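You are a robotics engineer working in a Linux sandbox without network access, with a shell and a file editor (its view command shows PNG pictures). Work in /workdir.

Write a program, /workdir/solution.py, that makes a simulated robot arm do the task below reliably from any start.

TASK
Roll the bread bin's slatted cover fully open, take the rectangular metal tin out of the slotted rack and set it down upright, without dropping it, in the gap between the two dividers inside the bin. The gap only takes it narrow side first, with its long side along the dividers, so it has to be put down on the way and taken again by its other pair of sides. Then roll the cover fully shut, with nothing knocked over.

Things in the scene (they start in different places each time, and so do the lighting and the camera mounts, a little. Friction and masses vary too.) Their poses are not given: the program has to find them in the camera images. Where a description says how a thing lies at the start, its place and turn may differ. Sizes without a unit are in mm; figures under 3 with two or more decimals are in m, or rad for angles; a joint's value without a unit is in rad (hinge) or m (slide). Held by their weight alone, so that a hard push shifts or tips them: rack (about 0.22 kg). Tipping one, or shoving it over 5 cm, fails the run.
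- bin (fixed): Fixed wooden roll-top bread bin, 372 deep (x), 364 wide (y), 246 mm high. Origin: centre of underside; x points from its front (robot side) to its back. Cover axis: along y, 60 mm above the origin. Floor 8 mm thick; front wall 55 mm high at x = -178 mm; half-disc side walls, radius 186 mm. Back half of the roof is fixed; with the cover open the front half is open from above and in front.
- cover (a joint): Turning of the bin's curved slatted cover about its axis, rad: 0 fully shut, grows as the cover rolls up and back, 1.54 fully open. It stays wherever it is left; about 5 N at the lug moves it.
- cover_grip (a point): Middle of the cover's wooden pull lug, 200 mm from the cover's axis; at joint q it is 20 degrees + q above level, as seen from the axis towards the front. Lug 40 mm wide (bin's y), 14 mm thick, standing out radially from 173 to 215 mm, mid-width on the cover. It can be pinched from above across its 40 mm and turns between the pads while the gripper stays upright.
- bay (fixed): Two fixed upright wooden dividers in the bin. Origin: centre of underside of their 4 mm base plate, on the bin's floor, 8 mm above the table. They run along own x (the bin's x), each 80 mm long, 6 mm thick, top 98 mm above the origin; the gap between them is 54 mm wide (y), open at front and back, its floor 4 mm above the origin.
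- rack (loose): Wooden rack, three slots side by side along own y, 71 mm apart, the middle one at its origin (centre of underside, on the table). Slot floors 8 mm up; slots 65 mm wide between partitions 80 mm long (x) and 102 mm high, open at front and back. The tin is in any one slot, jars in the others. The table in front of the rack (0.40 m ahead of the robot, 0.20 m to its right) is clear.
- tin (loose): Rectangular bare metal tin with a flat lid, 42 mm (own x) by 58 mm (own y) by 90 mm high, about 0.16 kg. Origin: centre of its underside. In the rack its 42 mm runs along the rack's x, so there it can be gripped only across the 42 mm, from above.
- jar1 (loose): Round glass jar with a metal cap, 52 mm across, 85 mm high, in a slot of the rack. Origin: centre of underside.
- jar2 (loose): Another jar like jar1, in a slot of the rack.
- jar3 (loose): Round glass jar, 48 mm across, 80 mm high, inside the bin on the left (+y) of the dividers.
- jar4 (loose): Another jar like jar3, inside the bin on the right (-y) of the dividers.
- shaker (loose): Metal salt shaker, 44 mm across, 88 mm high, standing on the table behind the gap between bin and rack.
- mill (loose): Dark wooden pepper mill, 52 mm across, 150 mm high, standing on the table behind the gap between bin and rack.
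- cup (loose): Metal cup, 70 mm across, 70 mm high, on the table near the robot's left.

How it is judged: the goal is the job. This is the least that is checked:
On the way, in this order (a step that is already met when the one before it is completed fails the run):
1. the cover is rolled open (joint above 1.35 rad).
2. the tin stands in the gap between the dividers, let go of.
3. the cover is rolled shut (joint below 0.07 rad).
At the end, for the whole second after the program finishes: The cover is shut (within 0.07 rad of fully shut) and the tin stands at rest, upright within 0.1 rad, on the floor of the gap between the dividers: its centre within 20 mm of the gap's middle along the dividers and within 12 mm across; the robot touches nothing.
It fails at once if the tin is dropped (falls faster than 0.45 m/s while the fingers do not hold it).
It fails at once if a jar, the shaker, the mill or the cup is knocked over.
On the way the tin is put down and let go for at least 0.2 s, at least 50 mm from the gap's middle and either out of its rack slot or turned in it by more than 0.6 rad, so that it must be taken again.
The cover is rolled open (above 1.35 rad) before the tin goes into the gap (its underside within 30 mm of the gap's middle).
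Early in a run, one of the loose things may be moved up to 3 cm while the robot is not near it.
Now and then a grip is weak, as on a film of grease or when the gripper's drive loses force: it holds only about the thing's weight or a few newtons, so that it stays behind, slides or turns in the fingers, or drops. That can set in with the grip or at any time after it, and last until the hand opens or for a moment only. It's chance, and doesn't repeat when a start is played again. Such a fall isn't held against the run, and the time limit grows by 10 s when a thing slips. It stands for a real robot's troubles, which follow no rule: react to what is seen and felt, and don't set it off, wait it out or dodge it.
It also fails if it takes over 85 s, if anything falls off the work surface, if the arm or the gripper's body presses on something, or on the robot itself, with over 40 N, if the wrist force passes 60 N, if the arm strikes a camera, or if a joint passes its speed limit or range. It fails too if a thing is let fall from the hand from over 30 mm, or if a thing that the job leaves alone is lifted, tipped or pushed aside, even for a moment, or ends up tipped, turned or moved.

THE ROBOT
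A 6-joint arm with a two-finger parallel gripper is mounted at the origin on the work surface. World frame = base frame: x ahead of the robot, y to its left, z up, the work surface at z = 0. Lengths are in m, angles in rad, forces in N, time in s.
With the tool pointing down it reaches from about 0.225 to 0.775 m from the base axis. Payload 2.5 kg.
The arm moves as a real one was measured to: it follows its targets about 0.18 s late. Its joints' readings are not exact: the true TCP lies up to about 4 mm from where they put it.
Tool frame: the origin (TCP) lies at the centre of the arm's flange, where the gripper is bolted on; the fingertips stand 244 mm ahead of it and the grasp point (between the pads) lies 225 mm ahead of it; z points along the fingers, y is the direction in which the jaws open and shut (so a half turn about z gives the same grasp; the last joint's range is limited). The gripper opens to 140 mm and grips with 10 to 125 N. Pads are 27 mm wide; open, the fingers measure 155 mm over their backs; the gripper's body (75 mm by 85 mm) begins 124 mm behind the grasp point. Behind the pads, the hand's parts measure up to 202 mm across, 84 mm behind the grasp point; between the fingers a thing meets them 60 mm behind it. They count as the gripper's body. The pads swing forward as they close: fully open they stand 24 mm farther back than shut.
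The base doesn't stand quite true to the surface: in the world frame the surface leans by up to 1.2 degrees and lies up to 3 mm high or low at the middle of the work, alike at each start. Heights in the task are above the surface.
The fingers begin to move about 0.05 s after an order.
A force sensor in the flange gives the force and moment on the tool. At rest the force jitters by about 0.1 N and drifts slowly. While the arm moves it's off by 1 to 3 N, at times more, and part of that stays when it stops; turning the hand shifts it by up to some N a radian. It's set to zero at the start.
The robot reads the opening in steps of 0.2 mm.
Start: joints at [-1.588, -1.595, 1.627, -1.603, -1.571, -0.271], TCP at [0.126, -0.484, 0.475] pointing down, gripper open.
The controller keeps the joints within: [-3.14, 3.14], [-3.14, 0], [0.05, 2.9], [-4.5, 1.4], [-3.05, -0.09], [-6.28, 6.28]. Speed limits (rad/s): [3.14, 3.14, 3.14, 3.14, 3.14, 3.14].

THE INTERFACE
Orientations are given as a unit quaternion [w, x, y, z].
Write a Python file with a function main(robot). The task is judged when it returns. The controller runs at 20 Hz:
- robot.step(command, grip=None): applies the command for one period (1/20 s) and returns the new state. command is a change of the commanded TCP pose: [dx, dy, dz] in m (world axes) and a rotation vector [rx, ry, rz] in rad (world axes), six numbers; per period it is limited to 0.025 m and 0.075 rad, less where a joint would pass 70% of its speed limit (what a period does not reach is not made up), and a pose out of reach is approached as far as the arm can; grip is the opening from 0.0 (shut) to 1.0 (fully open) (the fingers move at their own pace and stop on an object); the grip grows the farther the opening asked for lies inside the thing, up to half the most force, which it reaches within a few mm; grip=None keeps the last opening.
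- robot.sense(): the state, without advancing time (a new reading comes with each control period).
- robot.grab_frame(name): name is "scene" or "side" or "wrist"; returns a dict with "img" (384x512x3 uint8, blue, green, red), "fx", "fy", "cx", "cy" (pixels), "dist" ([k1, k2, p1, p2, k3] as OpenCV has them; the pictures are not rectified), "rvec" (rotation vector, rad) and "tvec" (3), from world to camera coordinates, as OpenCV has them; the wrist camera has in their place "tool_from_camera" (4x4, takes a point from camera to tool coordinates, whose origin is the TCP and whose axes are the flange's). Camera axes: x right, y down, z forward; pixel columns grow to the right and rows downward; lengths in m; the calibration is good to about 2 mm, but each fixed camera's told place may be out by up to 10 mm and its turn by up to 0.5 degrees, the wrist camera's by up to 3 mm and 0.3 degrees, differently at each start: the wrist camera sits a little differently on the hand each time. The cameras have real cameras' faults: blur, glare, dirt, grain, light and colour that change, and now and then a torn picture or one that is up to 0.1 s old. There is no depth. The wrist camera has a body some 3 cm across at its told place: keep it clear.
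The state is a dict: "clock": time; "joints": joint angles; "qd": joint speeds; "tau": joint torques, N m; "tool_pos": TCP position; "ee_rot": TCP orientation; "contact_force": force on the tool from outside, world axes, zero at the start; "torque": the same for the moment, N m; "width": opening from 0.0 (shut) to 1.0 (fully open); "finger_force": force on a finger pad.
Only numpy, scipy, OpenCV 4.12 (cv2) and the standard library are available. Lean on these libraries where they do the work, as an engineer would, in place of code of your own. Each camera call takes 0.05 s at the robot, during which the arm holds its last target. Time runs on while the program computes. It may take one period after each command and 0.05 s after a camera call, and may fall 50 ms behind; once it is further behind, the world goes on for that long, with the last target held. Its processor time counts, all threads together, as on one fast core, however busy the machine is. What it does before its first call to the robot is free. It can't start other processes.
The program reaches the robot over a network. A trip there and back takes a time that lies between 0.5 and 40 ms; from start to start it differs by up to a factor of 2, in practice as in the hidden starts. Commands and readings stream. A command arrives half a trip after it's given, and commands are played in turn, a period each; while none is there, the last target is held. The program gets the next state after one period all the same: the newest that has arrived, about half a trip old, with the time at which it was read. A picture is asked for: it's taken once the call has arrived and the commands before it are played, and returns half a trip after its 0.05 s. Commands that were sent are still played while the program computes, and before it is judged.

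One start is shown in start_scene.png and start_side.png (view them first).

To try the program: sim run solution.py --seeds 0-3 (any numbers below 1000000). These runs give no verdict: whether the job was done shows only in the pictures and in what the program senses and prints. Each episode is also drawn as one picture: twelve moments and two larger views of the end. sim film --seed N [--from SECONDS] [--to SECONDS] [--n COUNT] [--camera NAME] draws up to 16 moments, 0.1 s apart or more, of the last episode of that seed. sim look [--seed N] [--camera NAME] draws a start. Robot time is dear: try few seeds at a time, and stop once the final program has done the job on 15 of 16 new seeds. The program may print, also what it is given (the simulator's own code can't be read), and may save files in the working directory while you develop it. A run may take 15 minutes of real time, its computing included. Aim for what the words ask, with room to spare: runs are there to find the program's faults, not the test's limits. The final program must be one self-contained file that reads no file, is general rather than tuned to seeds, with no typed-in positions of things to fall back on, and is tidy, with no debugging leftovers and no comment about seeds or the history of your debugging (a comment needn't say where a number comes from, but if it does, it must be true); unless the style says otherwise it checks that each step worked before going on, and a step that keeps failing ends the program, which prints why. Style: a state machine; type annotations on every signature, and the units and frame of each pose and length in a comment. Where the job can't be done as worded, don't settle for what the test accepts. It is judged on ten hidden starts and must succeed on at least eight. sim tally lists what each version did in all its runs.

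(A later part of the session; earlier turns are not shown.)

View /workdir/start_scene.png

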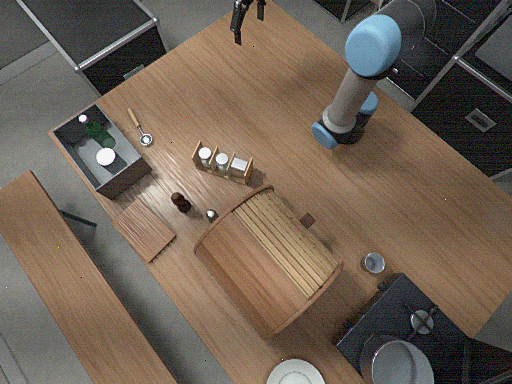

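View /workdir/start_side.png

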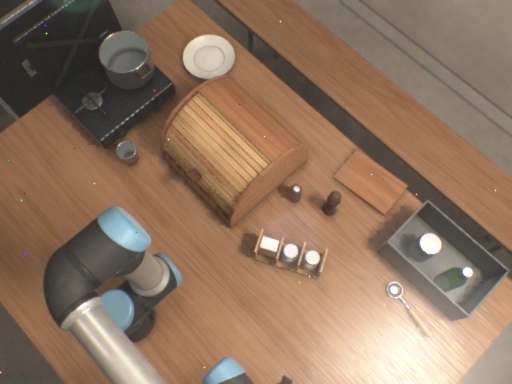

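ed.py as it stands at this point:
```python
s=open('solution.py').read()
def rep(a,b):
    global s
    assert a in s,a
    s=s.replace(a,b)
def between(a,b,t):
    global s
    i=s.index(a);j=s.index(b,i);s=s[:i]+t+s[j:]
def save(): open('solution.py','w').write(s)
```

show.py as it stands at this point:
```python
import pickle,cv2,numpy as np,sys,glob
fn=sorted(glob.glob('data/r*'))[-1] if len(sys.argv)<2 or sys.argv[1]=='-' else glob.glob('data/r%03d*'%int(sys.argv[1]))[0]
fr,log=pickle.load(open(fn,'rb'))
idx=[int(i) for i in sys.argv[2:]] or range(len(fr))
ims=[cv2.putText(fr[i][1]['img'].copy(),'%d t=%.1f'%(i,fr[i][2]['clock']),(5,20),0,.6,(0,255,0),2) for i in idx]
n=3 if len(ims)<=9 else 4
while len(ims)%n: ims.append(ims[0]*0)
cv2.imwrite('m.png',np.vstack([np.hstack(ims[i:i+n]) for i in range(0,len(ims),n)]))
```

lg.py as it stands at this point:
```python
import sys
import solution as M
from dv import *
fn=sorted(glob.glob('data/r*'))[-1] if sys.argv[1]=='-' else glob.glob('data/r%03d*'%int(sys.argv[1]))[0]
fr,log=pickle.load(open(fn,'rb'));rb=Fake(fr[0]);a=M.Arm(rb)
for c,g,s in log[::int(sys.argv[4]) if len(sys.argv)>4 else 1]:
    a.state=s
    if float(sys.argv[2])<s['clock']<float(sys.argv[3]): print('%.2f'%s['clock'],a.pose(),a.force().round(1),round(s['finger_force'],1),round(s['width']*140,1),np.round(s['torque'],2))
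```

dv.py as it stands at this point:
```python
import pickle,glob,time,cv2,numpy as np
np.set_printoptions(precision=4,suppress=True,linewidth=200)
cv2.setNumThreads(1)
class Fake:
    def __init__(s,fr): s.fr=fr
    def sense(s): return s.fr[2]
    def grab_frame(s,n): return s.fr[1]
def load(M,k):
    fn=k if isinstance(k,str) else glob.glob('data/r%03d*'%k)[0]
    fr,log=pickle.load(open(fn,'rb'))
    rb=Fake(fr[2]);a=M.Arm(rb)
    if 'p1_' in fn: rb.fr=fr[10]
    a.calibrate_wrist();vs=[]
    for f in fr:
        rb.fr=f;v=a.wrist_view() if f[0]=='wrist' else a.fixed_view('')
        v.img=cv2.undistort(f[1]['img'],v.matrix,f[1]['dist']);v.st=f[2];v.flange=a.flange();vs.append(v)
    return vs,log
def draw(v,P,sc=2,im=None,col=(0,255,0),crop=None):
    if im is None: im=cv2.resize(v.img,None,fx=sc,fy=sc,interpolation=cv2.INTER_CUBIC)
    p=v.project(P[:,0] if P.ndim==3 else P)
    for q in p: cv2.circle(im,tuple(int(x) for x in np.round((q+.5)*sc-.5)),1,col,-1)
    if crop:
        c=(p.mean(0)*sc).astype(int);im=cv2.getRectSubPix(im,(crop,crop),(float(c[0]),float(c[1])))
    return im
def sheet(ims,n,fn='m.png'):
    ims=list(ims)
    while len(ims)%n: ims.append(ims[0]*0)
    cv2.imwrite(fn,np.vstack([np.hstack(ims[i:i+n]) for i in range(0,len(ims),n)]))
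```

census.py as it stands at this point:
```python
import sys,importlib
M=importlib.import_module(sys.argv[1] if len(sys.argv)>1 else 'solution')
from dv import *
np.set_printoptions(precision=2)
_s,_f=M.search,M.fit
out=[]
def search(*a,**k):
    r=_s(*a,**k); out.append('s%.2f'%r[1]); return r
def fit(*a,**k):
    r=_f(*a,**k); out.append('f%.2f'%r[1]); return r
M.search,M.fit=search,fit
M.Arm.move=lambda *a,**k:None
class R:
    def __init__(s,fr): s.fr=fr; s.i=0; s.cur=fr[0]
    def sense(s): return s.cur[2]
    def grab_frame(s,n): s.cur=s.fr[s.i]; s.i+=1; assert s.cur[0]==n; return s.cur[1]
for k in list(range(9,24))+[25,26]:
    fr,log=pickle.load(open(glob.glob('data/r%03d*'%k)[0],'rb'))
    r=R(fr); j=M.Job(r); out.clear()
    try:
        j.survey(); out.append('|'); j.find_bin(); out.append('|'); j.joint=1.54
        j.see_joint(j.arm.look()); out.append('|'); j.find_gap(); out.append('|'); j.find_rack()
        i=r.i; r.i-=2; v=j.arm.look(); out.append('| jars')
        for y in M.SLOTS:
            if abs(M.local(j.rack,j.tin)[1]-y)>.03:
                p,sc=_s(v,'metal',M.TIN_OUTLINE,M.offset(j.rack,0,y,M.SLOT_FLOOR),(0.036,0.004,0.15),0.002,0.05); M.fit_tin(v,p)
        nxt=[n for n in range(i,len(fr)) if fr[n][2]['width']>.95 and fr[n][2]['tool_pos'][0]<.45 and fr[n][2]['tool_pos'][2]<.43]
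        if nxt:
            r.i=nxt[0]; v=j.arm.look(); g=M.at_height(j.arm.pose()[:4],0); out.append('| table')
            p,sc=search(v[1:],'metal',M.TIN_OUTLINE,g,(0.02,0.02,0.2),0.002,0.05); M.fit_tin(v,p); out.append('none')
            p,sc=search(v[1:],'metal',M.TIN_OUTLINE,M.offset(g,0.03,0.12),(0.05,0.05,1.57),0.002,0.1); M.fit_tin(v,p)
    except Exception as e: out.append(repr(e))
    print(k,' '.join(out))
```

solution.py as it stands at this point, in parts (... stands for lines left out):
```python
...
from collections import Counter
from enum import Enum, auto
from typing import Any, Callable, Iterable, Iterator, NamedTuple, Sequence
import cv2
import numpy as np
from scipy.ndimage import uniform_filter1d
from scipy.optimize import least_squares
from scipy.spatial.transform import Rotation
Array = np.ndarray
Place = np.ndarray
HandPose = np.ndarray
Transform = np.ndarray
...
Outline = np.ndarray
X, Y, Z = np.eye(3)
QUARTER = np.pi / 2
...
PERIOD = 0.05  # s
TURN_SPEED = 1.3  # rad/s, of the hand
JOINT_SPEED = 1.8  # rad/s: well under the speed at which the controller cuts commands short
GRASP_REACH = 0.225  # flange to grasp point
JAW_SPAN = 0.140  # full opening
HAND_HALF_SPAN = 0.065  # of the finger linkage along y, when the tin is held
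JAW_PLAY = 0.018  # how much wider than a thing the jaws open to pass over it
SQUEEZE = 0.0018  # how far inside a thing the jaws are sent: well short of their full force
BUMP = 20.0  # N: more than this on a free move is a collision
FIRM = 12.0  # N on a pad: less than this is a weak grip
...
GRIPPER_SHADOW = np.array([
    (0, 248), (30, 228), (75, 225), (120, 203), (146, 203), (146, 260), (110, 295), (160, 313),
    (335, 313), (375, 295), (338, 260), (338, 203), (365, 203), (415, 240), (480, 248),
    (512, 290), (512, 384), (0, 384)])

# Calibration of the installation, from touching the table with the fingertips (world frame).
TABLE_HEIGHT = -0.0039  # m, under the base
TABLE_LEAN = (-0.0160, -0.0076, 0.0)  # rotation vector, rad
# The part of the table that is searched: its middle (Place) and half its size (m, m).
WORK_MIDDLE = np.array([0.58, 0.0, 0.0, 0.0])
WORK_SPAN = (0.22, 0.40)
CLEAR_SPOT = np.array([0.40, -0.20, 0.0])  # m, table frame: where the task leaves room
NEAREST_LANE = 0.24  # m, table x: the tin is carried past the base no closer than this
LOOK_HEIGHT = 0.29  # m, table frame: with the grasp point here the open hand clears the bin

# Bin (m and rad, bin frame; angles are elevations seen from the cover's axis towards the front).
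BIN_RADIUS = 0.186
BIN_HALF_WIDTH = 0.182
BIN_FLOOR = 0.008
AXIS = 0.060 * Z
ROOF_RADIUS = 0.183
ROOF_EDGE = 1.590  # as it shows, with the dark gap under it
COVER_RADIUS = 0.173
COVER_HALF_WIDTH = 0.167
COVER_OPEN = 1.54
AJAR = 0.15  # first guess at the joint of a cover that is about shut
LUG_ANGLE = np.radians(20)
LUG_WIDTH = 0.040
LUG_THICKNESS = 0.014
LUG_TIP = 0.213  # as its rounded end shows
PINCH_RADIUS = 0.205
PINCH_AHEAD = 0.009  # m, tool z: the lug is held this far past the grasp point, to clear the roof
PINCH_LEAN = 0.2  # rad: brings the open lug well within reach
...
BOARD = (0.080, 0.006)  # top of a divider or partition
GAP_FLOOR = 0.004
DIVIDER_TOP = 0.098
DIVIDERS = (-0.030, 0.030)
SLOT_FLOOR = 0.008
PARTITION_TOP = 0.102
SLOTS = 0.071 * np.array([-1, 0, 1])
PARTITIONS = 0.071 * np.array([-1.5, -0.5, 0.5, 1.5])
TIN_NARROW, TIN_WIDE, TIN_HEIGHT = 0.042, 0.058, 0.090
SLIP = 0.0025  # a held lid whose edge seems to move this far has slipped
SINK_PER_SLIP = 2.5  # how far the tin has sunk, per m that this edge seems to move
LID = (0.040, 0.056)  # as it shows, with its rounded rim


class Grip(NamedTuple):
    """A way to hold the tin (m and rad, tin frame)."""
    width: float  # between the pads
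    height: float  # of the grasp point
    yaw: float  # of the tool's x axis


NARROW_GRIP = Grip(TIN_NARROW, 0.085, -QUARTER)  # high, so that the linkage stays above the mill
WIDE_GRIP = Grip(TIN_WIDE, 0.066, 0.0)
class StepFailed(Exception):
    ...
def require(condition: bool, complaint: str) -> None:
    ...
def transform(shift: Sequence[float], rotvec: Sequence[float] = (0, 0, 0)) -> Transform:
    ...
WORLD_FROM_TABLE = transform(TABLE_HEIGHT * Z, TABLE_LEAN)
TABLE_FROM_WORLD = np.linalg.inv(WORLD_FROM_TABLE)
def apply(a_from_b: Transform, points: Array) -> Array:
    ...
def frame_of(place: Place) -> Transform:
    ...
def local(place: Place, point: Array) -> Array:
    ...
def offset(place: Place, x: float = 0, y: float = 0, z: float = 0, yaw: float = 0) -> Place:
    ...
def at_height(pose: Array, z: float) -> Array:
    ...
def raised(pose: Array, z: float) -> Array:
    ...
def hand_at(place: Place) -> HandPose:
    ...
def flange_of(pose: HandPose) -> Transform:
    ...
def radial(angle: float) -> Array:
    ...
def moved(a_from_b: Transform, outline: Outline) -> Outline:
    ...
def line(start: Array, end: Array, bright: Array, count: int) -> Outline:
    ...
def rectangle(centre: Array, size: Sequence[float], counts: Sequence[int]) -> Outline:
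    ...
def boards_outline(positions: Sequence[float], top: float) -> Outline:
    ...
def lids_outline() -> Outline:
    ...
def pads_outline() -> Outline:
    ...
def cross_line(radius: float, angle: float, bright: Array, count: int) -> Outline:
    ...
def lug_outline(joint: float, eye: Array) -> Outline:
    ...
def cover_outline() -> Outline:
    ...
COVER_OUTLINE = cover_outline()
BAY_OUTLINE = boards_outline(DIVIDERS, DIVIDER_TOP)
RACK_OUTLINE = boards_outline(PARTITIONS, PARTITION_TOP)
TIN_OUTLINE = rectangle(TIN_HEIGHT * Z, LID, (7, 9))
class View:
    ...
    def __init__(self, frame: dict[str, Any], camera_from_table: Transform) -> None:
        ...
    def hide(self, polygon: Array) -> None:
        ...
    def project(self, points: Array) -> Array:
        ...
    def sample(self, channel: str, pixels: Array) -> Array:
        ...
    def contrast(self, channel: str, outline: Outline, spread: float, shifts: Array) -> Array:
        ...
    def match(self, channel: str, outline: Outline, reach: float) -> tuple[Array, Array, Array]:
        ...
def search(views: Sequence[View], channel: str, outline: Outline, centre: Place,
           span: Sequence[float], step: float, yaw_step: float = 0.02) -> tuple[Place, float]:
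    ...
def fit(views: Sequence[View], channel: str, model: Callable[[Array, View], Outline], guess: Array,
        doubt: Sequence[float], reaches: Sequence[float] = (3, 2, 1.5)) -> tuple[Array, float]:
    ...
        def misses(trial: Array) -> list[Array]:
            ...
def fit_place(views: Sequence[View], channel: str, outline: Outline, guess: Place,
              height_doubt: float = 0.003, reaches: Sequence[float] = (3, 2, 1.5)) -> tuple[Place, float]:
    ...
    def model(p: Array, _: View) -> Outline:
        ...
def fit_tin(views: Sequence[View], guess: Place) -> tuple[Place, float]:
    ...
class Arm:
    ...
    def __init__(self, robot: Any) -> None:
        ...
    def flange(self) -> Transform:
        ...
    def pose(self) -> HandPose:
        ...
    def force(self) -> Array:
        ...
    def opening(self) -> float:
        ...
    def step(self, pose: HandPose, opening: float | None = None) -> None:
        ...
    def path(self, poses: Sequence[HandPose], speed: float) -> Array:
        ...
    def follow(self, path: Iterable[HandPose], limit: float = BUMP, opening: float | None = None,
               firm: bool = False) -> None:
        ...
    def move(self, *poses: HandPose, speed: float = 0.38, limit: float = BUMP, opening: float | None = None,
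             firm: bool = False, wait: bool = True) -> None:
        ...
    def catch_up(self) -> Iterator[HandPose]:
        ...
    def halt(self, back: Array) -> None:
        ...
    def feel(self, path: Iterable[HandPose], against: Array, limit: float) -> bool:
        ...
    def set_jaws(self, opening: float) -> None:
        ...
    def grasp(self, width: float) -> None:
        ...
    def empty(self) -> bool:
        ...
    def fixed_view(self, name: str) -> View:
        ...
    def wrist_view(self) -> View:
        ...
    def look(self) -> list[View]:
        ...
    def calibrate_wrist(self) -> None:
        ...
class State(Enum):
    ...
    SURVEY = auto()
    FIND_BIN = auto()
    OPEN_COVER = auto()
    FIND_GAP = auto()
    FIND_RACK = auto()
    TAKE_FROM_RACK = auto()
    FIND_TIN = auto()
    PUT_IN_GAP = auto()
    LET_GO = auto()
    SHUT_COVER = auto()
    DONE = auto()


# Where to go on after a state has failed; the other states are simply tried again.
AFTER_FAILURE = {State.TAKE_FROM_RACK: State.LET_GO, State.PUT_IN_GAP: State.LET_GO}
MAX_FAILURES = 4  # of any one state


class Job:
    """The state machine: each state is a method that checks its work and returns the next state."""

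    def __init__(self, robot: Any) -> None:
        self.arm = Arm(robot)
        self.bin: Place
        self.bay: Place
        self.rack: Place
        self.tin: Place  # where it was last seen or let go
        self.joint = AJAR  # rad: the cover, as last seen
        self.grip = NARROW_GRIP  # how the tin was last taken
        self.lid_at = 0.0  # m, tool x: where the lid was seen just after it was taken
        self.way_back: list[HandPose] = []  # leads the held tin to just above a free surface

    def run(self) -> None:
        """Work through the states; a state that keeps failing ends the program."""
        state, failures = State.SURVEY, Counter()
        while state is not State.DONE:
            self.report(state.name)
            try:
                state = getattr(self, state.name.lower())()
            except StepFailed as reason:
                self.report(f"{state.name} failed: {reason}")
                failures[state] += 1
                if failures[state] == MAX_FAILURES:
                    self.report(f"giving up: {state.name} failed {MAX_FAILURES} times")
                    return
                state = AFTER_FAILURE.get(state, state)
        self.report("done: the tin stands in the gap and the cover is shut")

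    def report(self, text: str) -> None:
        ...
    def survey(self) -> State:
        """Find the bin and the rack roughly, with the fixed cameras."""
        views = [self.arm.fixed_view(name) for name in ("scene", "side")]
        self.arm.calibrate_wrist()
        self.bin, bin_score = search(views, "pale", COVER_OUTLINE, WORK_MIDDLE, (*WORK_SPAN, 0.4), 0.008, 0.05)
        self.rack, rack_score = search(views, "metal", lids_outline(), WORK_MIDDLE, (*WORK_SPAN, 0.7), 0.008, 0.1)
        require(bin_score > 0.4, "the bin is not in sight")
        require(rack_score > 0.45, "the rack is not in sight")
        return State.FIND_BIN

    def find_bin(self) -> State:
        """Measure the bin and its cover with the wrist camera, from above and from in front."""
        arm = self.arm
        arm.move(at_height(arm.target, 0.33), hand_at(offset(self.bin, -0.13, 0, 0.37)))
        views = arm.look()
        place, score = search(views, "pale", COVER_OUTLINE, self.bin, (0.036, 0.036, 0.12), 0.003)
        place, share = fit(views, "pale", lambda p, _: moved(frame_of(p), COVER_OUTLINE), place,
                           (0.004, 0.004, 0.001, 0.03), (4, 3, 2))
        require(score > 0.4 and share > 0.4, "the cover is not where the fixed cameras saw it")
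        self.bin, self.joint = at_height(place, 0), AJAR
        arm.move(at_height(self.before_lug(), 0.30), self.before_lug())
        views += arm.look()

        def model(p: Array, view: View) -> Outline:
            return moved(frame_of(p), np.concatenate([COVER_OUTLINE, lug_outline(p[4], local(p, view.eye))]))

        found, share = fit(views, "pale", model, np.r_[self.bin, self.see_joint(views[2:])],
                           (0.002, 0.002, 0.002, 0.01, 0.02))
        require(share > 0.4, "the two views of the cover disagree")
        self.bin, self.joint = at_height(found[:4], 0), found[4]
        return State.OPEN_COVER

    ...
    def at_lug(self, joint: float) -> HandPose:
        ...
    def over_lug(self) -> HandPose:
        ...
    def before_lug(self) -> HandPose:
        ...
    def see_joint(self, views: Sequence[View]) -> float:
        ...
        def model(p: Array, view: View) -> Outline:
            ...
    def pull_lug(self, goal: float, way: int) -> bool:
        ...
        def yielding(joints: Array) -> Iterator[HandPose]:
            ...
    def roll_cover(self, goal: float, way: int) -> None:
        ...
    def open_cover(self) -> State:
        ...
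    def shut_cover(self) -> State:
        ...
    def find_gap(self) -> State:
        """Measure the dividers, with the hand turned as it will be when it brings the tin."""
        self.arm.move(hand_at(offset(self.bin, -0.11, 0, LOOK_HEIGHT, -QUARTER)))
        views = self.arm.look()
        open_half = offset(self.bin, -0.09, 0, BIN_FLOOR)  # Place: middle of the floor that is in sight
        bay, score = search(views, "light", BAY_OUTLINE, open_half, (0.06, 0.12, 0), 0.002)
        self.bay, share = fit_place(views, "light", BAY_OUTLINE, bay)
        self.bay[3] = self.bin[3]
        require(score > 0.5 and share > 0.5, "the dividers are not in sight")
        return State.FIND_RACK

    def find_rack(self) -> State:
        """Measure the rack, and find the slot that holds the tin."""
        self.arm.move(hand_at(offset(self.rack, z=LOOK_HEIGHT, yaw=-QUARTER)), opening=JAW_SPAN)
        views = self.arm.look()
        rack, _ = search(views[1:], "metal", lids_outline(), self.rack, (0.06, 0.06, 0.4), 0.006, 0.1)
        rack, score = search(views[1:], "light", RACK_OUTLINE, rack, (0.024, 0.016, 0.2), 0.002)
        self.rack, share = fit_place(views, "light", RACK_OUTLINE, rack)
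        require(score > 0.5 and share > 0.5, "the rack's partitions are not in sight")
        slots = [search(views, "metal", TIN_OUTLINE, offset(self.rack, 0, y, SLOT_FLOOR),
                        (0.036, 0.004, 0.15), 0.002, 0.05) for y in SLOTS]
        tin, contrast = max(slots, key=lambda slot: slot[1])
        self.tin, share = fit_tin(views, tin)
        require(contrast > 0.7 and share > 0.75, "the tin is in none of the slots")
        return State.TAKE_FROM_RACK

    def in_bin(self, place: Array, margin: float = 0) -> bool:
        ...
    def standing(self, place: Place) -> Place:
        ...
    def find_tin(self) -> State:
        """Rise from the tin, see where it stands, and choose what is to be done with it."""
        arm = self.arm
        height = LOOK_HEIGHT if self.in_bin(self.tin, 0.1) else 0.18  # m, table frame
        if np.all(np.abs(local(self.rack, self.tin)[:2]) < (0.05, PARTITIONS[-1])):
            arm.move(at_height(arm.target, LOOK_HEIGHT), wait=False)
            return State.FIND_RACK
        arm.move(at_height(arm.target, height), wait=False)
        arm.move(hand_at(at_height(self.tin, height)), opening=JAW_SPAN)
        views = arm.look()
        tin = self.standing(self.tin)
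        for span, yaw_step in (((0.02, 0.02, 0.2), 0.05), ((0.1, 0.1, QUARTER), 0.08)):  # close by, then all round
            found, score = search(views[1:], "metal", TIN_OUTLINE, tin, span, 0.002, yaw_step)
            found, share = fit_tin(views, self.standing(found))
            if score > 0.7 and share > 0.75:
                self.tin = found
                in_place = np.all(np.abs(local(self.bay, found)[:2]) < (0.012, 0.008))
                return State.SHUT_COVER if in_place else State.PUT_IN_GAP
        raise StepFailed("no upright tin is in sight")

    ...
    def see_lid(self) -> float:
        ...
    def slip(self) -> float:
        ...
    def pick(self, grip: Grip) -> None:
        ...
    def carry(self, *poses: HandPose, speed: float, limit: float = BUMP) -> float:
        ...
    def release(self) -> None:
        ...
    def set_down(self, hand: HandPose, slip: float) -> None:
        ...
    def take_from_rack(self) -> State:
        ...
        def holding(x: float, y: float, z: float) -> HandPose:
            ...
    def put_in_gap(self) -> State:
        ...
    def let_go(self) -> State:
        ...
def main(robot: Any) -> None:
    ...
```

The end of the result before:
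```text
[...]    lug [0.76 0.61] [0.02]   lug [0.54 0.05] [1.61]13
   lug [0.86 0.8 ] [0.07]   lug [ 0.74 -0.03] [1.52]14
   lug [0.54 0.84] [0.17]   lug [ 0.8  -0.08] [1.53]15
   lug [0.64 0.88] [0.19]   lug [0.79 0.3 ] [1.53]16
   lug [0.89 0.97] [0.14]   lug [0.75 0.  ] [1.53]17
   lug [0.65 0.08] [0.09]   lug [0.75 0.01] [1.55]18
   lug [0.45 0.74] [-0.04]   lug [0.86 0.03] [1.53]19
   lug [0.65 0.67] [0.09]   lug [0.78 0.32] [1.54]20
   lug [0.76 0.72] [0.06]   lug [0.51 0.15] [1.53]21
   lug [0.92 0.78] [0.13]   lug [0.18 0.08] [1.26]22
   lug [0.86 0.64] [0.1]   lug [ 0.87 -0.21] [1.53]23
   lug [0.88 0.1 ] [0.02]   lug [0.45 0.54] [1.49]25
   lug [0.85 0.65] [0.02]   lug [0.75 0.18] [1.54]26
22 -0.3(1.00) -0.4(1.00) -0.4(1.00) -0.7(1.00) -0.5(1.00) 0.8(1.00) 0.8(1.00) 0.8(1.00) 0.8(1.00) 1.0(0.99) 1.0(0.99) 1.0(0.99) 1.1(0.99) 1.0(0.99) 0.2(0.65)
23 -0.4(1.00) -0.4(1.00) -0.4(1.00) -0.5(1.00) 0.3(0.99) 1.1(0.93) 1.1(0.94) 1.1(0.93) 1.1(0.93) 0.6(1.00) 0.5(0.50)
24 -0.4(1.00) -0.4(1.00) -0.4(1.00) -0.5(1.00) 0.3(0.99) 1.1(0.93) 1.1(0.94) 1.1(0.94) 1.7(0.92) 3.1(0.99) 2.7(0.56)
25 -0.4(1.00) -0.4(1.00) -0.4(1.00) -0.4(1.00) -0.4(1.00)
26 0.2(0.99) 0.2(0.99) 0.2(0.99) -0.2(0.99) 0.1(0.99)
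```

```bash
cd /workdir && cp solution.py solution_v2.py && cat > tidy4.py <<'EOF'
from ed import *
rep("require(contrast > 0.7 and share > 0.75, ", "require(contrast > TIN_CONTRAST and share > TIN_SHARE, ")
rep("if score > 0.7 and share > 0.75:", "if score > TIN_CONTRAST and share > TIN_SHARE:")
rep('''LID = (0.040, 0.056)  # as it shows, with its rounded rim
''', '''LID = (0.040, 0.056)  # as it shows, with its rounded rim
TIN_CONTRAST = 0.45  # the least for its lid, which is faint in a washed-out picture
TIN_SHARE = 0.7  # of the lid's outline: more than a round cap matches, but allows one edge in glare
''')
rep('''MAX_FAILURES = 4  # of any one state
''', '''# How far to the side (m, along y of the thing looked at) each try of a state looks from, to escape glare.
SIDESTEPS = (0.0, 0.02, -0.02, 0.035)
MAX_FAILURES = len(SIDESTEPS)  # of any one state
''')
rep('''        self.way_back: list[HandPose] = []  # leads the held tin to just above a free surface
''', '''        self.way_back: list[HandPose] = []  # leads the held tin to just above a free surface
        self.sidestep = 0.0  # m: one of SIDESTEPS
''')
rep('''            self.report(state.name)
''', '''            self.report(state.name)
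            self.sidestep = SIDESTEPS[failures[state]]
''')
rep("offset(self.bin, -0.13, 0, 0.37)", "offset(self.bin, -0.13, self.sidestep, 0.37)")
rep("offset(self.bin, -0.11, 0, LOOK_HEIGHT, -QUARTER)", "offset(self.bin, -0.11, self.sidestep, LOOK_HEIGHT, -QUARTER)")
rep("offset(self.rack, z=LOOK_HEIGHT, yaw=-QUARTER)", "offset(self.rack, 0, self.sidestep, LOOK_HEIGHT, -QUARTER)")
rep("arm.move(hand_at(at_height(self.tin, height)), opening=JAW_SPAN)", "arm.move(hand_at(at_height(offset(self.tin, y=self.sidestep), height)), opening=JAW_SPAN)")
save()
EOF
python3 tidy4.py && awk 'length>115{print FNR": "length}' solution.py; cat solution.py rec.py > dev.py && cat >> dev.py <<'EOF'
def _wrap(name,attr):
    f=getattr(Job,name); n=[0]
    def g(s):
        r=f(s); print('   ',name,s.sidestep,getattr(s,attr), local(s.bay,s.tin) if attr=='tin' else '')
        n[0]+=1
        if n[0]<=3: raise StepFailed('forced')
        return r
    setattr(Job,name,g)
_wrap('find_bin','bin');_wrap('find_gap','bay');_wrap('find_rack','tin');_wrap('find_tin','tin')
EOF
sim run dev.py --seeds 205 | grep -v "s  [A-Z_]*$\|forced"
```

```text
seed 205: ran (65.56 s, 0.93 s of it while the program computed)
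  peaks (forces smoothed over 0.04 s; joint_speed as a share of its limit): {'wrist_N': 21.4, 'joint_speed': 0.57}
  printed:
        find_bin 0.0 [ 0.6748  0.1904  0.     -0.0705] 
        find_bin 0.02 [ 0.6735  0.1902  0.     -0.078 ] 
        find_bin -0.02 [ 0.6748  0.1904  0.     -0.0665] 
        find_bin 0.035 [ 0.6742  0.19    0.     -0.0778] 
        find_gap 0.0 [ 0.5855  0.1704  0.008  -0.0778] 
        find_gap 0.02 [ 0.5884  0.1716  0.008  -0.0778] 
        find_gap -0.02 [ 0.5869  0.1708  0.008  -0.0778] 
        find_gap 0.035 [ 0.5871  0.1711  0.008  -0.0778] 
        find_rack 0.0 [ 0.514  -0.2938  0.008   0.0972] [-0.0367 -0.4691  0.    ]
        find_rack 0.02 [ 0.5143 -0.2938  0.008   0.1028] [-0.0365 -0.4691  0.    ]
        find_rack -0.02 [ 0.5137 -0.294   0.008   0.0849] [-0.037  -0.4694  0.    ]
        find_rack 0.035 [ 0.5143 -0.2935  0.008   0.1012] [-0.0365 -0.4688  0.    ]
        find_tin 0.0 [ 0.3645 -0.2037  0.      0.0911] [-0.1928 -0.391  -0.008 ]
        find_tin 0.02 [ 0.3646 -0.2034  0.      0.1016] [-0.1928 -0.3906 -0.008 ]
        find_tin -0.02 [ 0.3648 -0.2039  0.      0.0936] [-0.1925 -0.3911 -0.008 ]
        find_tin 0.035 [ 0.3648 -0.2031  0.      0.1004] [-0.1926 -0.3903 -0.008 ]
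        find_tin 0.035 [ 0.5888  0.1705  0.012  -1.6482] [ 0.0017 -0.0004  0.004 ]
     64.2 s  done: the tin stands in the gap and the cover is shut
    data/r027_427003.pkl
seed 205 drawn, picture: /workdir/pics/film_48_205.png
1 run
```

```bash
cd /workdir && md5sum solution.py && sim run solution.py --seeds 300-307 > v300.txt; grep -v "s  [A-Z_]*$\|printed:" v300.txt
```

```text
2d1bf57a12a568e9ff571c773f985ba6  solution.py
seed 300: ran (49.96 s, 0.43 s of it while the program computed)
  peaks (forces smoothed over 0.04 s; joint_speed as a share of its limit): {'wrist_N': 19.38, 'joint_speed': 0.54}
     16.5 s  FIND_RACK failed: the tin is in none of the slots
     17.2 s  FIND_RACK failed: the tin is in none of the slots
     18.1 s  FIND_RACK failed: the tin is in none of the slots
     38.3 s  PUT_IN_GAP failed: the tin was not felt to land
     48.7 s  done: the tin stands in the gap and the cover is shut
seed 301: ran (45.38 s, 0.4 s of it while the program computed)
  peaks (forces smoothed over 0.04 s; joint_speed as a share of its limit): {'wrist_N': 19.85, 'joint_speed': 0.54}
     44.1 s  done: the tin stands in the gap and the cover is shut
seed 302: ran (45.26 s, 0.38 s of it while the program computed)
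  peaks (forces smoothed over 0.04 s; joint_speed as a share of its limit): {'wrist_N': 18.97, 'joint_speed': 0.57}
     44.0 s  done: the tin stands in the gap and the cover is shut
seed 303: ran (45.58 s, 0.44 s of it while the program computed)
  peaks (forces smoothed over 0.04 s; joint_speed as a share of its limit): {'wrist_N': 16.91, 'joint_speed': 0.56}
     44.3 s  done: the tin stands in the gap and the cover is shut
seed 304: ran (45.84 s, 0.42 s of it while the program computed)
  peaks (forces smoothed over 0.04 s; joint_speed as a share of its limit): {'wrist_N': 20.18, 'joint_speed': 0.57}
     44.5 s  done: the tin stands in the gap and the cover is shut
seed 305: ran (45.15 s, 0.42 s of it while the program computed)
  peaks (forces smoothed over 0.04 s; joint_speed as a share of its limit): {'wrist_N': 15.8, 'joint_speed': 0.56}
     43.9 s  done: the tin stands in the gap and the cover is shut
seed 306: ran (44.48 s, 0.45 s of it while the program computed)
  peaks (forces smoothed over 0.04 s; joint_speed as a share of its limit): {'wrist_N': 15.78, 'joint_speed': 0.56}
     43.2 s  done: the tin stands in the gap and the cover is shut
seed 307: ran (50.57 s, 0.43 s of it while the program computed)
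  peaks (forces smoothed over 0.04 s; joint_speed as a share of its limit): {'wrist_N': 20.2, 'joint_speed': 0.56}
     28.6 s  PUT_IN_GAP failed: the grip has gone weak
     49.3 s  done: the tin stands in the gap and the cover is shut
seed 300 drawn, picture: /workdir/pics/film_56_300.png
seed 301 drawn, picture: /workdir/pics/film_56_301.png
seed 302 drawn, picture: /workdir/pics/film_56_302.png
seed 303 drawn, picture: /workdir/pics/film_56_303.png
seed 304 drawn, picture: /workdir/pics/film_56_304.png
seed 305 drawn, picture: /workdir/pics/film_56_305.png
seed 306 drawn, picture: /workdir/pics/film_56_306.png
seed 307 drawn, picture: /workdir/pics/film_56_307.png
8 run
```

```bash
cd /workdir && sim film --seed 300 --from 35 --to 40.5 --n 12 --camera wrist; cat solution.py rec.py > dev.py && cat >> dev.py <<'EOF'
_ft=fit_tin; _se=search
def fit_tin(v,g):
    r=_ft(v,g); print('  fit_tin',g,r); return r
def search(v,c,o,*a,**k):
    r=_se(v,c,o,*a,**k)
    if o is TIN_OUTLINE: print('  search',r)
    return r
EOF
sim run dev.py --seeds 300
```

```text
picture: /workdir/pics/part_3_300.png
seed 300: ran (49.23 s, 0.65 s of it while the program computed)
  peaks (forces smoothed over 0.04 s; joint_speed as a share of its limit): {'wrist_N': 17.94, 'joint_speed': 0.54}
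  printed:
      0.0 s  SURVEY
      0.0 s  FIND_BIN
      4.9 s  OPEN_COVER
     12.7 s  FIND_GAP
     14.7 s  FIND_RACK
      search (array([ 0.4395, -0.4384,  0.008 , -0.2813]), 0.5328985452651978)
      search (array([ 0.4675, -0.3687,  0.008 , -0.5313]), 0.644154965877533)
      search (array([ 0.4642, -0.2909,  0.008 , -0.2313]), 0.05912303924560547)
      fit_tin [ 0.4675 -0.3687  0.008  -0.5313] (array([ 0.4671, -0.3678,  0.008 , -0.4206]), 0.4375)
     16.7 s  FIND_RACK failed: the tin is in none of the slots
     16.7 s  FIND_RACK
      search (array([ 0.4403, -0.4365,  0.008 , -0.3324]), 0.5836552381515503)
      search (array([ 0.4683, -0.3669,  0.008 , -0.4324]), 0.6396864652633667)
      search (array([ 0.4662, -0.2917,  0.008 , -0.2324]), 0.07288332283496857)
      fit_tin [ 0.4683 -0.3669  0.008  -0.4324] (array([ 0.4679, -0.3666,  0.008 , -0.404 ]), 0.4375)
     17.4 s  FIND_RACK failed: the tin is in none of the slots
     17.4 s  FIND_RACK
      search (array([ 0.441 , -0.4326,  0.008 , -0.3795]), 0.5722082853317261)
      search (array([ 0.4651, -0.3722,  0.008 , -0.5295]), 0.6045936942100525)
      search (array([ 0.4646, -0.287 ,  0.008 , -0.2295]), 0.05998486280441284)
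      fit_tin [ 0.4651 -0.3722  0.008  -0.5295] (array([ 0.4632, -0.3761,  0.008 , -0.5098]), 0.4375)
     18.3 s  FIND_RACK failed: the tin is in none of the slots
     18.3 s  FIND_RACK
      search (array([ 0.4147, -0.5003,  0.008 , -0.3795]), 0.9915432929992676)
      search (array([ 0.4402, -0.4362,  0.008 , -0.3795]), 0.631446361541748)
      search (array([ 0.468 , -0.3665,  0.008 , -0.4295]), 0.6300181150436401)
      fit_tin [ 0.4147 -0.5003  0.008  -0.3795] (array([ 0.4155, -0.4992,  0.008 , -0.3963]), 1.0)
     19.2 s  TAKE_FROM_RACK
     26.8 s  FIND_TIN
      search (array([ 0.3853, -0.1964,  0.    , -0.3794]), 0.9846027493476868)
      fit_tin [ 0.3853 -0.1964  0.     -0.3794] (array([ 0.3853, -0.197 ,  0.    , -0.3705]), 1.0)
     29.2 s  PUT_IN_GAP
     38.1 s  FIND_TIN
      search (array([ 0.5317,  0.1258,  0.012 , -1.6246]), 0.9890772104263306)
      fit_tin [ 0.5317  0.1258  0.012  -1.6246] (array([ 0.5319,  0.1248,  0.012 , -1.6232]), 1.0)
     39.5 s  SHUT_COVER
     47.9 s  done: the tin stands in the gap and the cover is shut
    data/r028_393392.pkl
seed 300 drawn, picture: /workdir/pics/film_57_300.png
1 run
```

View /workdir/pics/part_3_300.png

```bash
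cd /workdir && python3 show.py 28 0 1 12 13 15 19; python3 lg.py 28 36.0 38.1 1; sed -i 's/^for k in list.*/for k in ([int(a) for a in sys.argv[2:]] or list(range(10,22))+[23,25,26,28]):/' census.py; python3 census.py solution 28
```

View /workdir/m.png

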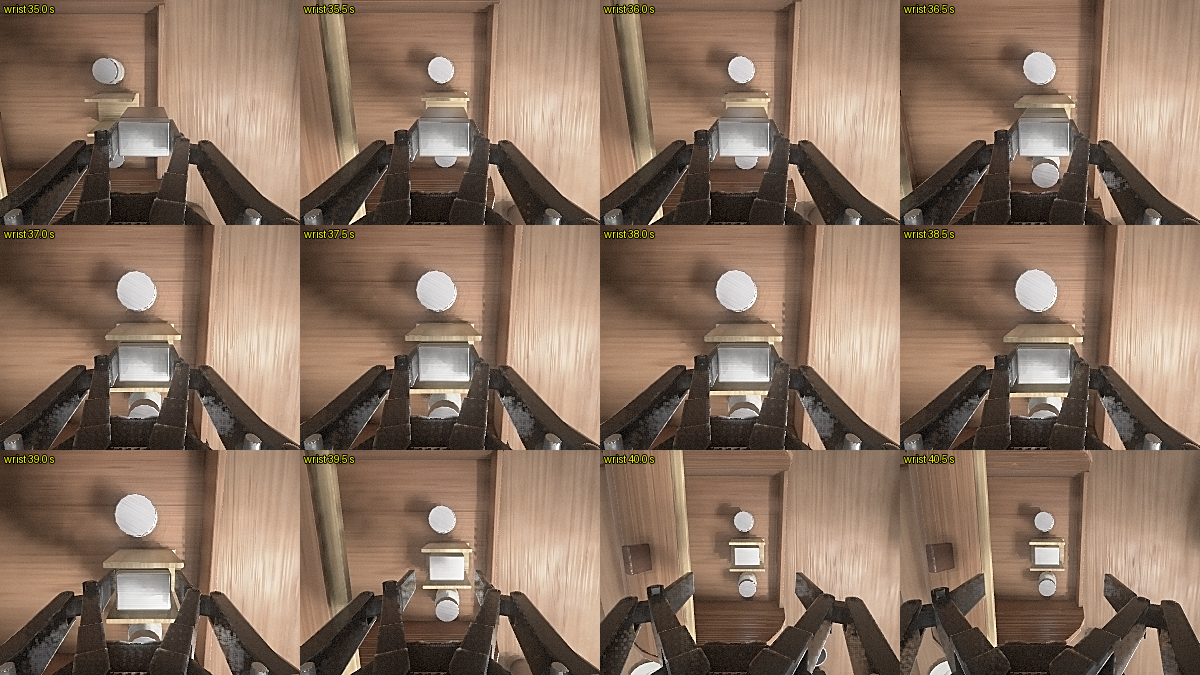

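```text
36.05 [ 0.5318  0.1258  0.1889 -1.6246  0.    ] [-0.5 -0.7  0.6] 30.4 57.3 [ 0.05 -0.04 -0.03]
36.10 [ 0.5318  0.1259  0.1867 -1.6246  0.    ] [ 0.  -1.   0.4] 30.4 57.3 [ 0.07 -0.03 -0.04]
36.15 [ 0.5319  0.1258  0.1835 -1.6246 -0.    ] [-0.3  0.2  1. ] 30.4 57.3 [ 0.04 -0.05  0.  ]
36.20 [ 0.5319  0.1258  0.1793 -1.6246 -0.    ] [-0.1 -1.2  0.6] 30.4 57.3 [ 0.06 -0.05 -0.02]
36.25 [ 0.5319  0.1258  0.1744 -1.6246  0.    ] [-0.4 -0.3  0.1] 30.4 57.3 [ 0.06 -0.04 -0.  ]
36.30 [ 0.5319  0.1259  0.169  -1.6246  0.    ] [-0.1 -0.9 -0.6] 30.4 57.3 [ 0.05 -0.03 -0.01]
36.35 [ 0.5319  0.1258  0.1634 -1.6246  0.    ] [-0.2 -0.8 -0.3] 30.4 57.3 [ 0.05 -0.03 -0.02]
36.40 [ 0.5319  0.1258  0.1576 -1.6246  0.    ] [-0.4 -0.9 -0.3] 30.4 57.3 [ 0.06 -0.03 -0.01]
36.45 [ 0.5319  0.1258  0.1518 -1.6246  0.    ] [ 0.3 -1.1  0.2] 30.4 57.3 [ 0.05 -0.04 -0.03]
36.50 [ 0.5319  0.1258  0.1458 -1.6246  0.    ] [ 0.2 -0.1 -0.2] 30.4 57.3 [ 0.05 -0.05 -0.01]
36.55 [ 0.5319  0.1258  0.1398 -1.6246  0.    ] [-0.5  0.  -0.7] 30.4 57.3 [ 0.04 -0.04 -0.02]
36.60 [ 0.5319  0.1258  0.1339 -1.6246  0.    ] [-0.5 -0.1  0.4] 30.4 57.3 [ 0.05 -0.05 -0.01]
36.65 [ 0.5319  0.1258  0.1279 -1.6246  0.    ] [-0.2 -1.6 -0.4] 30.4 57.3 [ 0.06 -0.03 -0.02]
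36.70 [ 0.5319  0.1259  0.1219 -1.6246  0.    ] [-0.3 -0.4 -0.2] 30.4 57.3 [ 0.05 -0.05 -0.02]
36.75 [ 0.5319  0.1259  0.1159 -1.6246  0.    ] [ 0.1  0.4 -1. ] 30.4 57.3 [ 0.05 -0.02 -0.  ]
36.80 [ 0.5319  0.1258  0.1099 -1.6246  0.    ] [-0.3 -1.3 -0.3] 30.4 57.3 [ 0.05 -0.05 -0.02]
36.85 [ 0.5319  0.1258  0.104  -1.6246  0.    ] [ 0.2 -0.7 -1. ] 30.4 57.3 [ 0.06 -0.04 -0.02]
36.90 [ 0.5318  0.1258  0.0985 -1.6246  0.    ] [-1.3  0.4 -0.2] 30.4 57.3 [ 0.04 -0.06  0.01]
36.95 [ 0.5317  0.1258  0.0937 -1.6246  0.    ] [ 0.1 -0.3 -0.2] 30.4 57.3 [ 0.05 -0.06 -0.02]
37.00 [ 0.5317  0.1258  0.0898 -1.6246  0.    ] [-0.6 -0.8 -0.5] 30.4 57.3 [ 0.06 -0.05 -0.02]
37.05 [ 0.5316  0.1258  0.0868 -1.6246  0.0001] [-0.6 -0.8 -1.4] 30.4 57.3 [ 0.06 -0.03 -0.01]
37.10 [ 0.5316  0.1258  0.0849 -1.6246  0.    ] [-0.9 -1.3 -1. ] 30.4 57.3 [ 0.05 -0.06 -0.03]
37.15 [ 0.5316  0.1258  0.0836 -1.6246  0.    ] [-0.5 -1.1 -0.7] 30.4 57.3 [ 0.06 -0.04 -0.02]
37.20 [ 0.5316  0.1258  0.0829 -1.6246  0.    ] [-1.  -1.3 -0.6] 30.4 57.3 [ 0.06 -0.04 -0.02]
37.25 [ 0.5316  0.1258  0.0825 -1.6246  0.    ] [-0.7 -0.4  0.3] 30.4 57.3 [ 0.04 -0.05 -0.  ]
37.30 [ 0.5316  0.1258  0.0822 -1.6246  0.    ] [-0.7 -0.6  0.4] 30.4 57.3 [ 0.06 -0.06 -0.01]
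37.35 [ 0.5317  0.1258  0.0821 -1.6246  0.    ] [-1.  -0.5  0.3] 30.4 57.3 [ 0.04 -0.06 -0.01]
37.40 [ 0.5317  0.1258  0.082  -1.6246  0.    ] [-0.8 -0.6  0.3] 30.4 57.3 [ 0.05 -0.06 -0.01]
37.45 [ 0.5317  0.1258  0.0818 -1.6246  0.    ] [-0.6 -0.8  0.3] 30.4 57.3 [ 0.05 -0.06 -0.02]
37.50 [ 0.5317  0.1258  0.0815 -1.6246  0.    ] [-0.8 -0.8  0.5] 30.4 57.3 [ 0.06 -0.06 -0.01]
37.55 [ 0.5317  0.1258  0.0812 -1.6246  0.    ] [-0.8 -0.5  0.1] 30.4 57.3 [ 0.06 -0.06 -0.01]
37.60 [ 0.5317  0.1258  0.0808 -1.6246  0.    ] [-0.9 -0.5  0.5] 30.4 57.3 [ 0.05 -0.05 -0.01]
37.65 [ 0.5317  0.1258  0.0805 -1.6246  0.    ] [-0.9 -0.8 -0.1] 30.4 57.3 [ 0.05 -0.05 -0.01]
37.70 [ 0.5317  0.1258  0.0801 -1.6246  0.    ] [-1.  -1.  -0.2] 30.4 57.3 [ 0.06 -0.05 -0.02]
37.75 [ 0.5317  0.1258  0.0797 -1.6246  0.    ] [-0.2 -1.3 -0.6] 30.4 57.3 [ 0.07 -0.02 -0.03]
37.80 [ 0.5317  0.1258  0.0793 -1.6246  0.    ] [-0.6 -1.2 -1.8] 30.4 57.3 [ 0.05 -0.   -0.04]
37.85 [ 0.5317  0.1258  0.0789 -1.6246  0.    ] [-0.3 -1.5 -1.1] 30.4 57.3 [ 0.06 -0.01 -0.04]
37.90 [ 0.5317  0.1258  0.0786 -1.6246  0.    ] [-1.5 -1.6  4.7] 30.9 57.3 [ 0.06  0.26 -0.04]
37.95 [ 0.532   0.1258  0.0785 -1.6246 -0.    ] [-2.7 -1.3  8.5] 31.3 57.3 [ 0.06  0.58 -0.04]
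38.00 [ 0.5321  0.1259  0.0785 -1.6246 -0.0001] [-2.  -1.4  6.2] 31.1 57.3 [ 0.07  0.37 -0.02]
38.05 [ 0.5318  0.1259  0.0784 -1.6246 -0.    ] [-0.5 -1.   0.5] 0.0 67.3 [ 0.06 -0.   -0.03]
28 s0.87 f1.00 s0.95 s0.61 | s0.93 f1.00 f0.66 f0.89 | f0.45 | s0.97 f1.00 | s0.69 s0.72 f0.75 s0.53 s0.64 s0.06 f0.44 StepFailed('the tin is in none of the slots')
```

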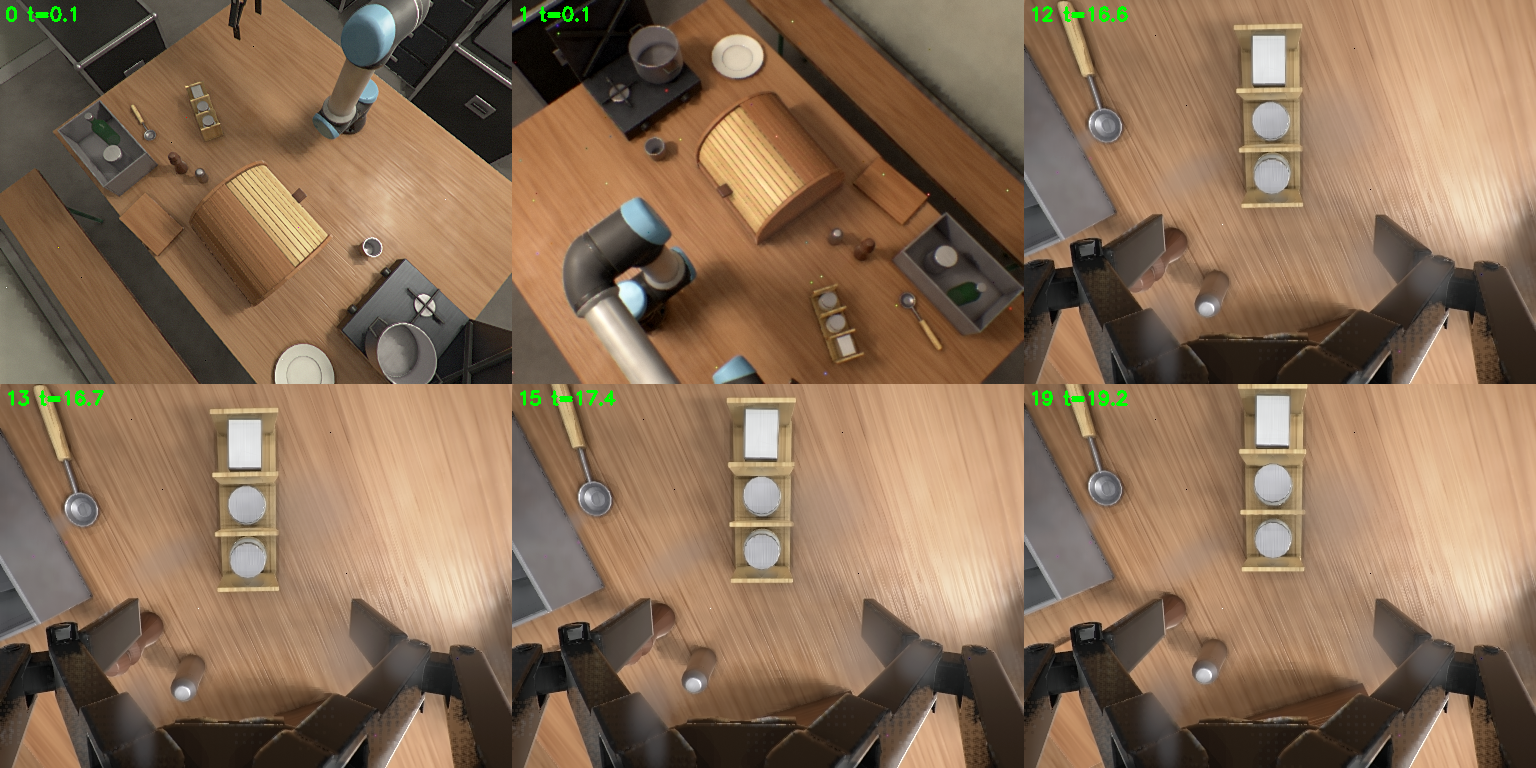

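```bash
cd /workdir && cp solution.py solution_v3.py && cat > tidy5.py <<'EOF'
from ed import *
rep("WORK_MIDDLE = np.array([0.58, 0.0, 0.0, 0.0])", "WORK_MIDDLE = np.array([0.55, 0.0, 0.0, 0.0])")
rep("WORK_SPAN = (0.22, 0.40)", "WORK_SPAN = (0.27, 0.60)")
rep("WORK_MIDDLE, (*WORK_SPAN, 0.4), 0.008, 0.05)", "WORK_MIDDLE, (*WORK_SPAN, 0.5), 0.008, 0.05)")
rep("WORK_MIDDLE, (*WORK_SPAN, 0.7), 0.008, 0.1)", "WORK_MIDDLE, (*WORK_SPAN, 0.9), 0.008, 0.1)")
rep("self.rack, (0.06, 0.06, 0.4), 0.006, 0.1)", "self.rack, (0.06, 0.11, 0.4), 0.006, 0.1)")
save()
EOF
python3 tidy5.py; python3 census.py; cat > pos.py <<'EOF'
import solution as M
from dv import *
np.set_printoptions(precision=3)
M.Arm.move=lambda *a,**k:None
class R:
    def __init__(s,fr): s.fr=fr; s.i=0; s.cur=fr[0]
    def sense(s): return s.cur[2]
    def grab_frame(s,n): s.cur=s.fr[s.i]; s.i+=1; assert s.cur[0]==n; return s.cur[1]
for k in list(range(10,22))+[23,25,26,28]:
    fr,log=pickle.load(open(glob.glob('data/r%03d*'%k)[0],'rb'))
    r=R(fr); j=M.Job(r); t=time.process_time(); j.survey(); t=time.process_time()-t; b,ra=j.bin.copy(),j.rack.copy()
    j.find_bin(); q=j.joint; j.joint=1.54; j.see_joint(j.arm.look()); j.find_gap(); 
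    if k==28: j.rack=M.offset(ra,y=0.071)
    j.find_rack()
    print(k,'%.2fs'%t,'bin',j.bin,'d',(j.bin-b)[[0,1,3]],'q %.2f'%q,'rack',j.rack,'d',(j.rack-ra)[[0,1,3]],'bay',M.local(j.bin,j.bay)[:2],'tin',M.local(j.rack,j.tin)[:2])
EOF
python3 pos.py
```

```text
10 s0.81 f1.00 s0.70 s0.95 | s0.89 f0.98 f0.64 f0.76 | f0.32 | s0.99 f0.97 | s0.91 s0.94 f0.96 s0.99 s0.66 s0.45 f1.00 | jars f0.50 f0.59 | table s0.99 f1.00 none s0.41 f0.25
11 s0.96 f1.00 s0.78 s0.96 | s0.80 f0.77 f0.36 f0.85 | f0.27 | s0.89 f0.93 | s0.95 s0.90 f0.95 s0.62 s0.99 s0.61 f1.00 | jars f0.47 f0.44 | table s0.99 f1.00 none s0.36 f0.28
12 s0.95 f1.00 s0.87 s0.96 | s0.97 f1.00 f0.57 f1.00 | f0.55 | s0.97 f1.00 | s0.96 s0.89 f0.90 s0.49 s0.67 s1.00 f1.00 | jars f0.47 f0.56 | table s0.99 f0.94 none s0.35 f0.47
13 s0.81 f1.00 s0.88 s0.94 | s0.89 f1.00 f0.45 f0.75 | f0.34 | s0.91 f0.95 | s0.96 s0.88 f0.89 s0.51 s0.96 s0.55 f1.00 | jars f0.38 f0.59 | table s0.94 f1.00 none s0.22 f0.16
14 s0.98 f1.00 s0.92 s0.93 | s0.90 f0.98 f0.50 f0.88 | f0.61 | s0.83 f0.95 | s0.96 s0.97 f0.99 s0.44 s0.58 s0.99 f1.00 | jars f0.34 f0.47 | table s0.99 f1.00 none s0.41 f0.50
15 s0.78 f1.00 s0.69 s0.97 | s0.94 f0.98 f0.45 f0.96 | f0.68 | s0.88 f0.97 | s0.98 s0.85 f0.94 s1.00 s0.44 s0.52 f1.00 | jars f0.44 f0.53 | table s0.99 f0.97 none s0.18 f0.19
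16 s0.78 f1.00 s0.81 s0.97 | s0.94 f1.00 f0.43 f0.93 | f0.59 | s0.95 f1.00 | s0.97 s0.94 f0.97 s0.99 s0.62 s0.49 f1.00 | jars f0.47 f0.47 | table s1.00 f0.97 none s0.26 f0.28
17 s0.96 f1.00 s0.65 s0.93 | s0.92 f0.98 f0.73 f0.90 | f0.50 | s0.96 f1.00 | s0.99 s0.96 f0.94 s0.43 s0.99 s0.62 f1.00 | jars f0.38 f0.66 | table s1.00 f0.97 none s0.32 f0.47
18 s0.78 f1.00 s0.76 s0.91 | s0.87 f0.98 f0.55 f0.64 | f0.43 | s0.95 f0.93 | s0.99 s0.96 f0.99 s0.52 s0.55 s0.99 f1.00 | jars f0.44 f0.47 | table s0.99 f1.00 none s0.26 f0.28
19 s0.84 f1.00 s0.76 s0.69 | s0.90 f0.96 f0.55 f0.64 | f0.55 | s0.86 f0.93 | s0.87 s0.94 f0.97 s0.41 s0.98 s0.45 f1.00 | jars f0.56 f0.66 | table s0.98 f1.00 none s0.18 f0.03
20 s0.74 f1.00 s0.78 s0.98 | s0.89 f0.87 f0.48 f0.76 | f0.57 | s0.91 f0.93 | s0.94 s0.93 f0.96 s0.46 s0.96 s0.56 f1.00 | jars f0.28 f0.56 | table s0.98 f0.91 none s0.21 f0.00
21 s0.79 f1.00 s0.72 s0.80 | s0.89 f1.00 f0.57 f0.94 | f0.50 | s0.98 f0.95 | s0.99 s0.93 f0.93 s0.51 s0.64 s1.00 f1.00 | jars f0.38 f0.66 | table s1.00 f1.00 none s0.35 f0.50
23 s0.89 f1.00 s0.83 s0.94 | s0.87 f1.00 f0.48 f0.99 | f0.70 | s0.96 f0.97 | s0.98 s0.91 f1.00 s0.98 s0.67 s0.74 f1.00 | jars f0.41 f0.56 | table s0.97 f1.00 none s0.24 f0.22
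25 s0.78 f1.00 s0.82 s0.92 | s0.88 f0.67 f0.36 f0.55 | f0.27 | s0.88 f0.90 | s0.94 s0.98 f1.00 s0.46 s0.62 s1.00 f1.00 | jars f0.28 f0.41 | table s0.99 f0.91 none s0.23 f0.06
26 s0.87 f1.00 s0.91 s0.84 | s0.94 f0.98 f0.82 f0.75 | f0.30 | s0.86 f0.95 | s0.75 s0.81 f0.90 s0.73 s0.37 s0.37 f1.00 | jars f0.38 f0.44 | table s0.76 f1.00 none s0.17 f0.03
28 s0.87 f1.00 s0.96 s0.96 | s0.93 f1.00 f0.66 f0.89 | f0.45 | s0.98 f1.00 | s0.98 s0.93 f0.97 s0.99 s0.54 s0.65 f1.00 | jars f0.44 f0.44 | table s0.98 f1.00 none s0.33 f0.56
10 0.88s bin [0.592 0.134 0.    0.031] d [0.002 0.006 0.031] q 0.27 rack [ 0.464 -0.25   0.    -0.252] d [ 0.002 -0.002 -0.052] bay [-0.089 -0.004] tin [-0.   -0.07]
11 0.85s bin [ 0.642  0.136  0.    -0.096] d [0.012 0.    0.004] q 0.05 rack [ 0.595 -0.2    0.    -0.04 ] d [ 0.013 -0.     0.06 ] bay [-0.088 -0.009] tin [-0.    -0.001]
12 0.83s bin [ 0.652  0.182  0.    -0.044] d [0.006 0.006 0.006] q 0.12 rack [ 0.53  -0.203  0.     0.014] d [ 0.004 -0.003  0.014] bay [-0.092 -0.008] tin [0.   0.07]
13 0.90s bin [ 0.582  0.228  0.    -0.027] d [-0.008 -0.004 -0.027] q 0.01 rack [ 0.581 -0.257  0.     0.472] d [-0.009 -0.009 -0.028] bay [-0.087  0.009] tin [ 0. -0.]
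14 0.82s bin [ 0.676  0.132  0.    -0.106] d [0.006 0.004 0.044] q 0.06 rack [ 0.524 -0.406  0.    -0.428] d [ 0.006 -0.006  0.072] bay [-0.094  0.031] tin [0.   0.07]
15 0.90s bin [ 0.672  0.138  0.    -0.077] d [ 0.002 -0.006  0.023] q 0.20 rack [ 0.506 -0.345  0.     0.09 ] d [ 0.004 -0.009 -0.01 ] bay [-0.09 -0.02] tin [-0.    -0.071]
16 0.87s bin [ 0.552  0.278  0.    -0.044] d [0.01  0.006 0.006] q 0.19 rack [ 0.568 -0.298  0.    -0.232] d [ 0.01  -0.01  -0.032] bay [-0.093  0.032] tin [ 0.    -0.071]
17 0.86s bin [ 0.709  0.148  0.    -0.081] d [ 0.007 -0.012  0.019] q 0.14 rack [ 0.504 -0.267  0.     0.407] d [ 0.002 -0.019  0.007] bay [-0.091 -0.026] tin [0.001 0.   ]
18 0.82s bin [0.611 0.111 0.    0.09 ] d [ 0.005 -0.001  0.04 ] q 0.09 rack [ 0.629 -0.314  0.    -0.415] d [ 0.007 -0.01  -0.015] bay [-0.087  0.003] tin [-0.    0.07]
19 0.88s bin [ 0.644  0.193  0.    -0.029] d [-0.002 -0.007 -0.029] q -0.04 rack [ 0.574 -0.268  0.     0.238] d [-0.008 -0.004  0.038] bay [-0.09  -0.034] tin [ 0.    -0.001]
20 0.83s bin [ 0.644  0.178  0.    -0.111] d [ 0.006 -0.006 -0.011] q 0.09 rack [ 0.512 -0.361  0.     0.414] d [ 0.002 -0.009  0.014] bay [-0.088 -0.025] tin [-0.001 -0.001]
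21 0.85s bin [ 0.693  0.18   0.    -0.028] d [0.007 0.004 0.022] q 0.06 rack [ 0.561 -0.218  0.    -0.135] d [ 0.003 -0.002 -0.035] bay [-0.094 -0.008] tin [0.   0.07]
23 0.86s bin [ 0.528  0.236  0.    -0.034] d [ 0.01  -0.012  0.016] q 0.09 rack [ 0.466 -0.293  0.     0.218] d [ 0.004 -0.021  0.018] bay [-0.092 -0.022] tin [ 0.    -0.071]
25 0.91s bin [ 0.675  0.19   0.    -0.071] d [0.005 0.006 0.029] q 0.03 rack [ 0.522 -0.363  0.     0.111] d [ 0.004 -0.003  0.011] bay [-0.088 -0.026] tin [-0.    0.07]
26 0.76s bin [ 0.627  0.235  0.    -0.076] d [-0.003 -0.005 -0.026] q 0.01 rack [ 0.536 -0.218  0.     0.573] d [ 0.002 -0.01  -0.027] bay [-0.089  0.003] tin [ 0.    -0.071]
28 0.75s bin [ 0.619  0.097  0.    -0.054] d [-0.003  0.001 -0.004] q 0.01 rack [ 0.441 -0.435  0.    -0.382] d [ 0.003 -0.003  0.018] bay [-0.089  0.024] tin [ 0.   -0.07]
```

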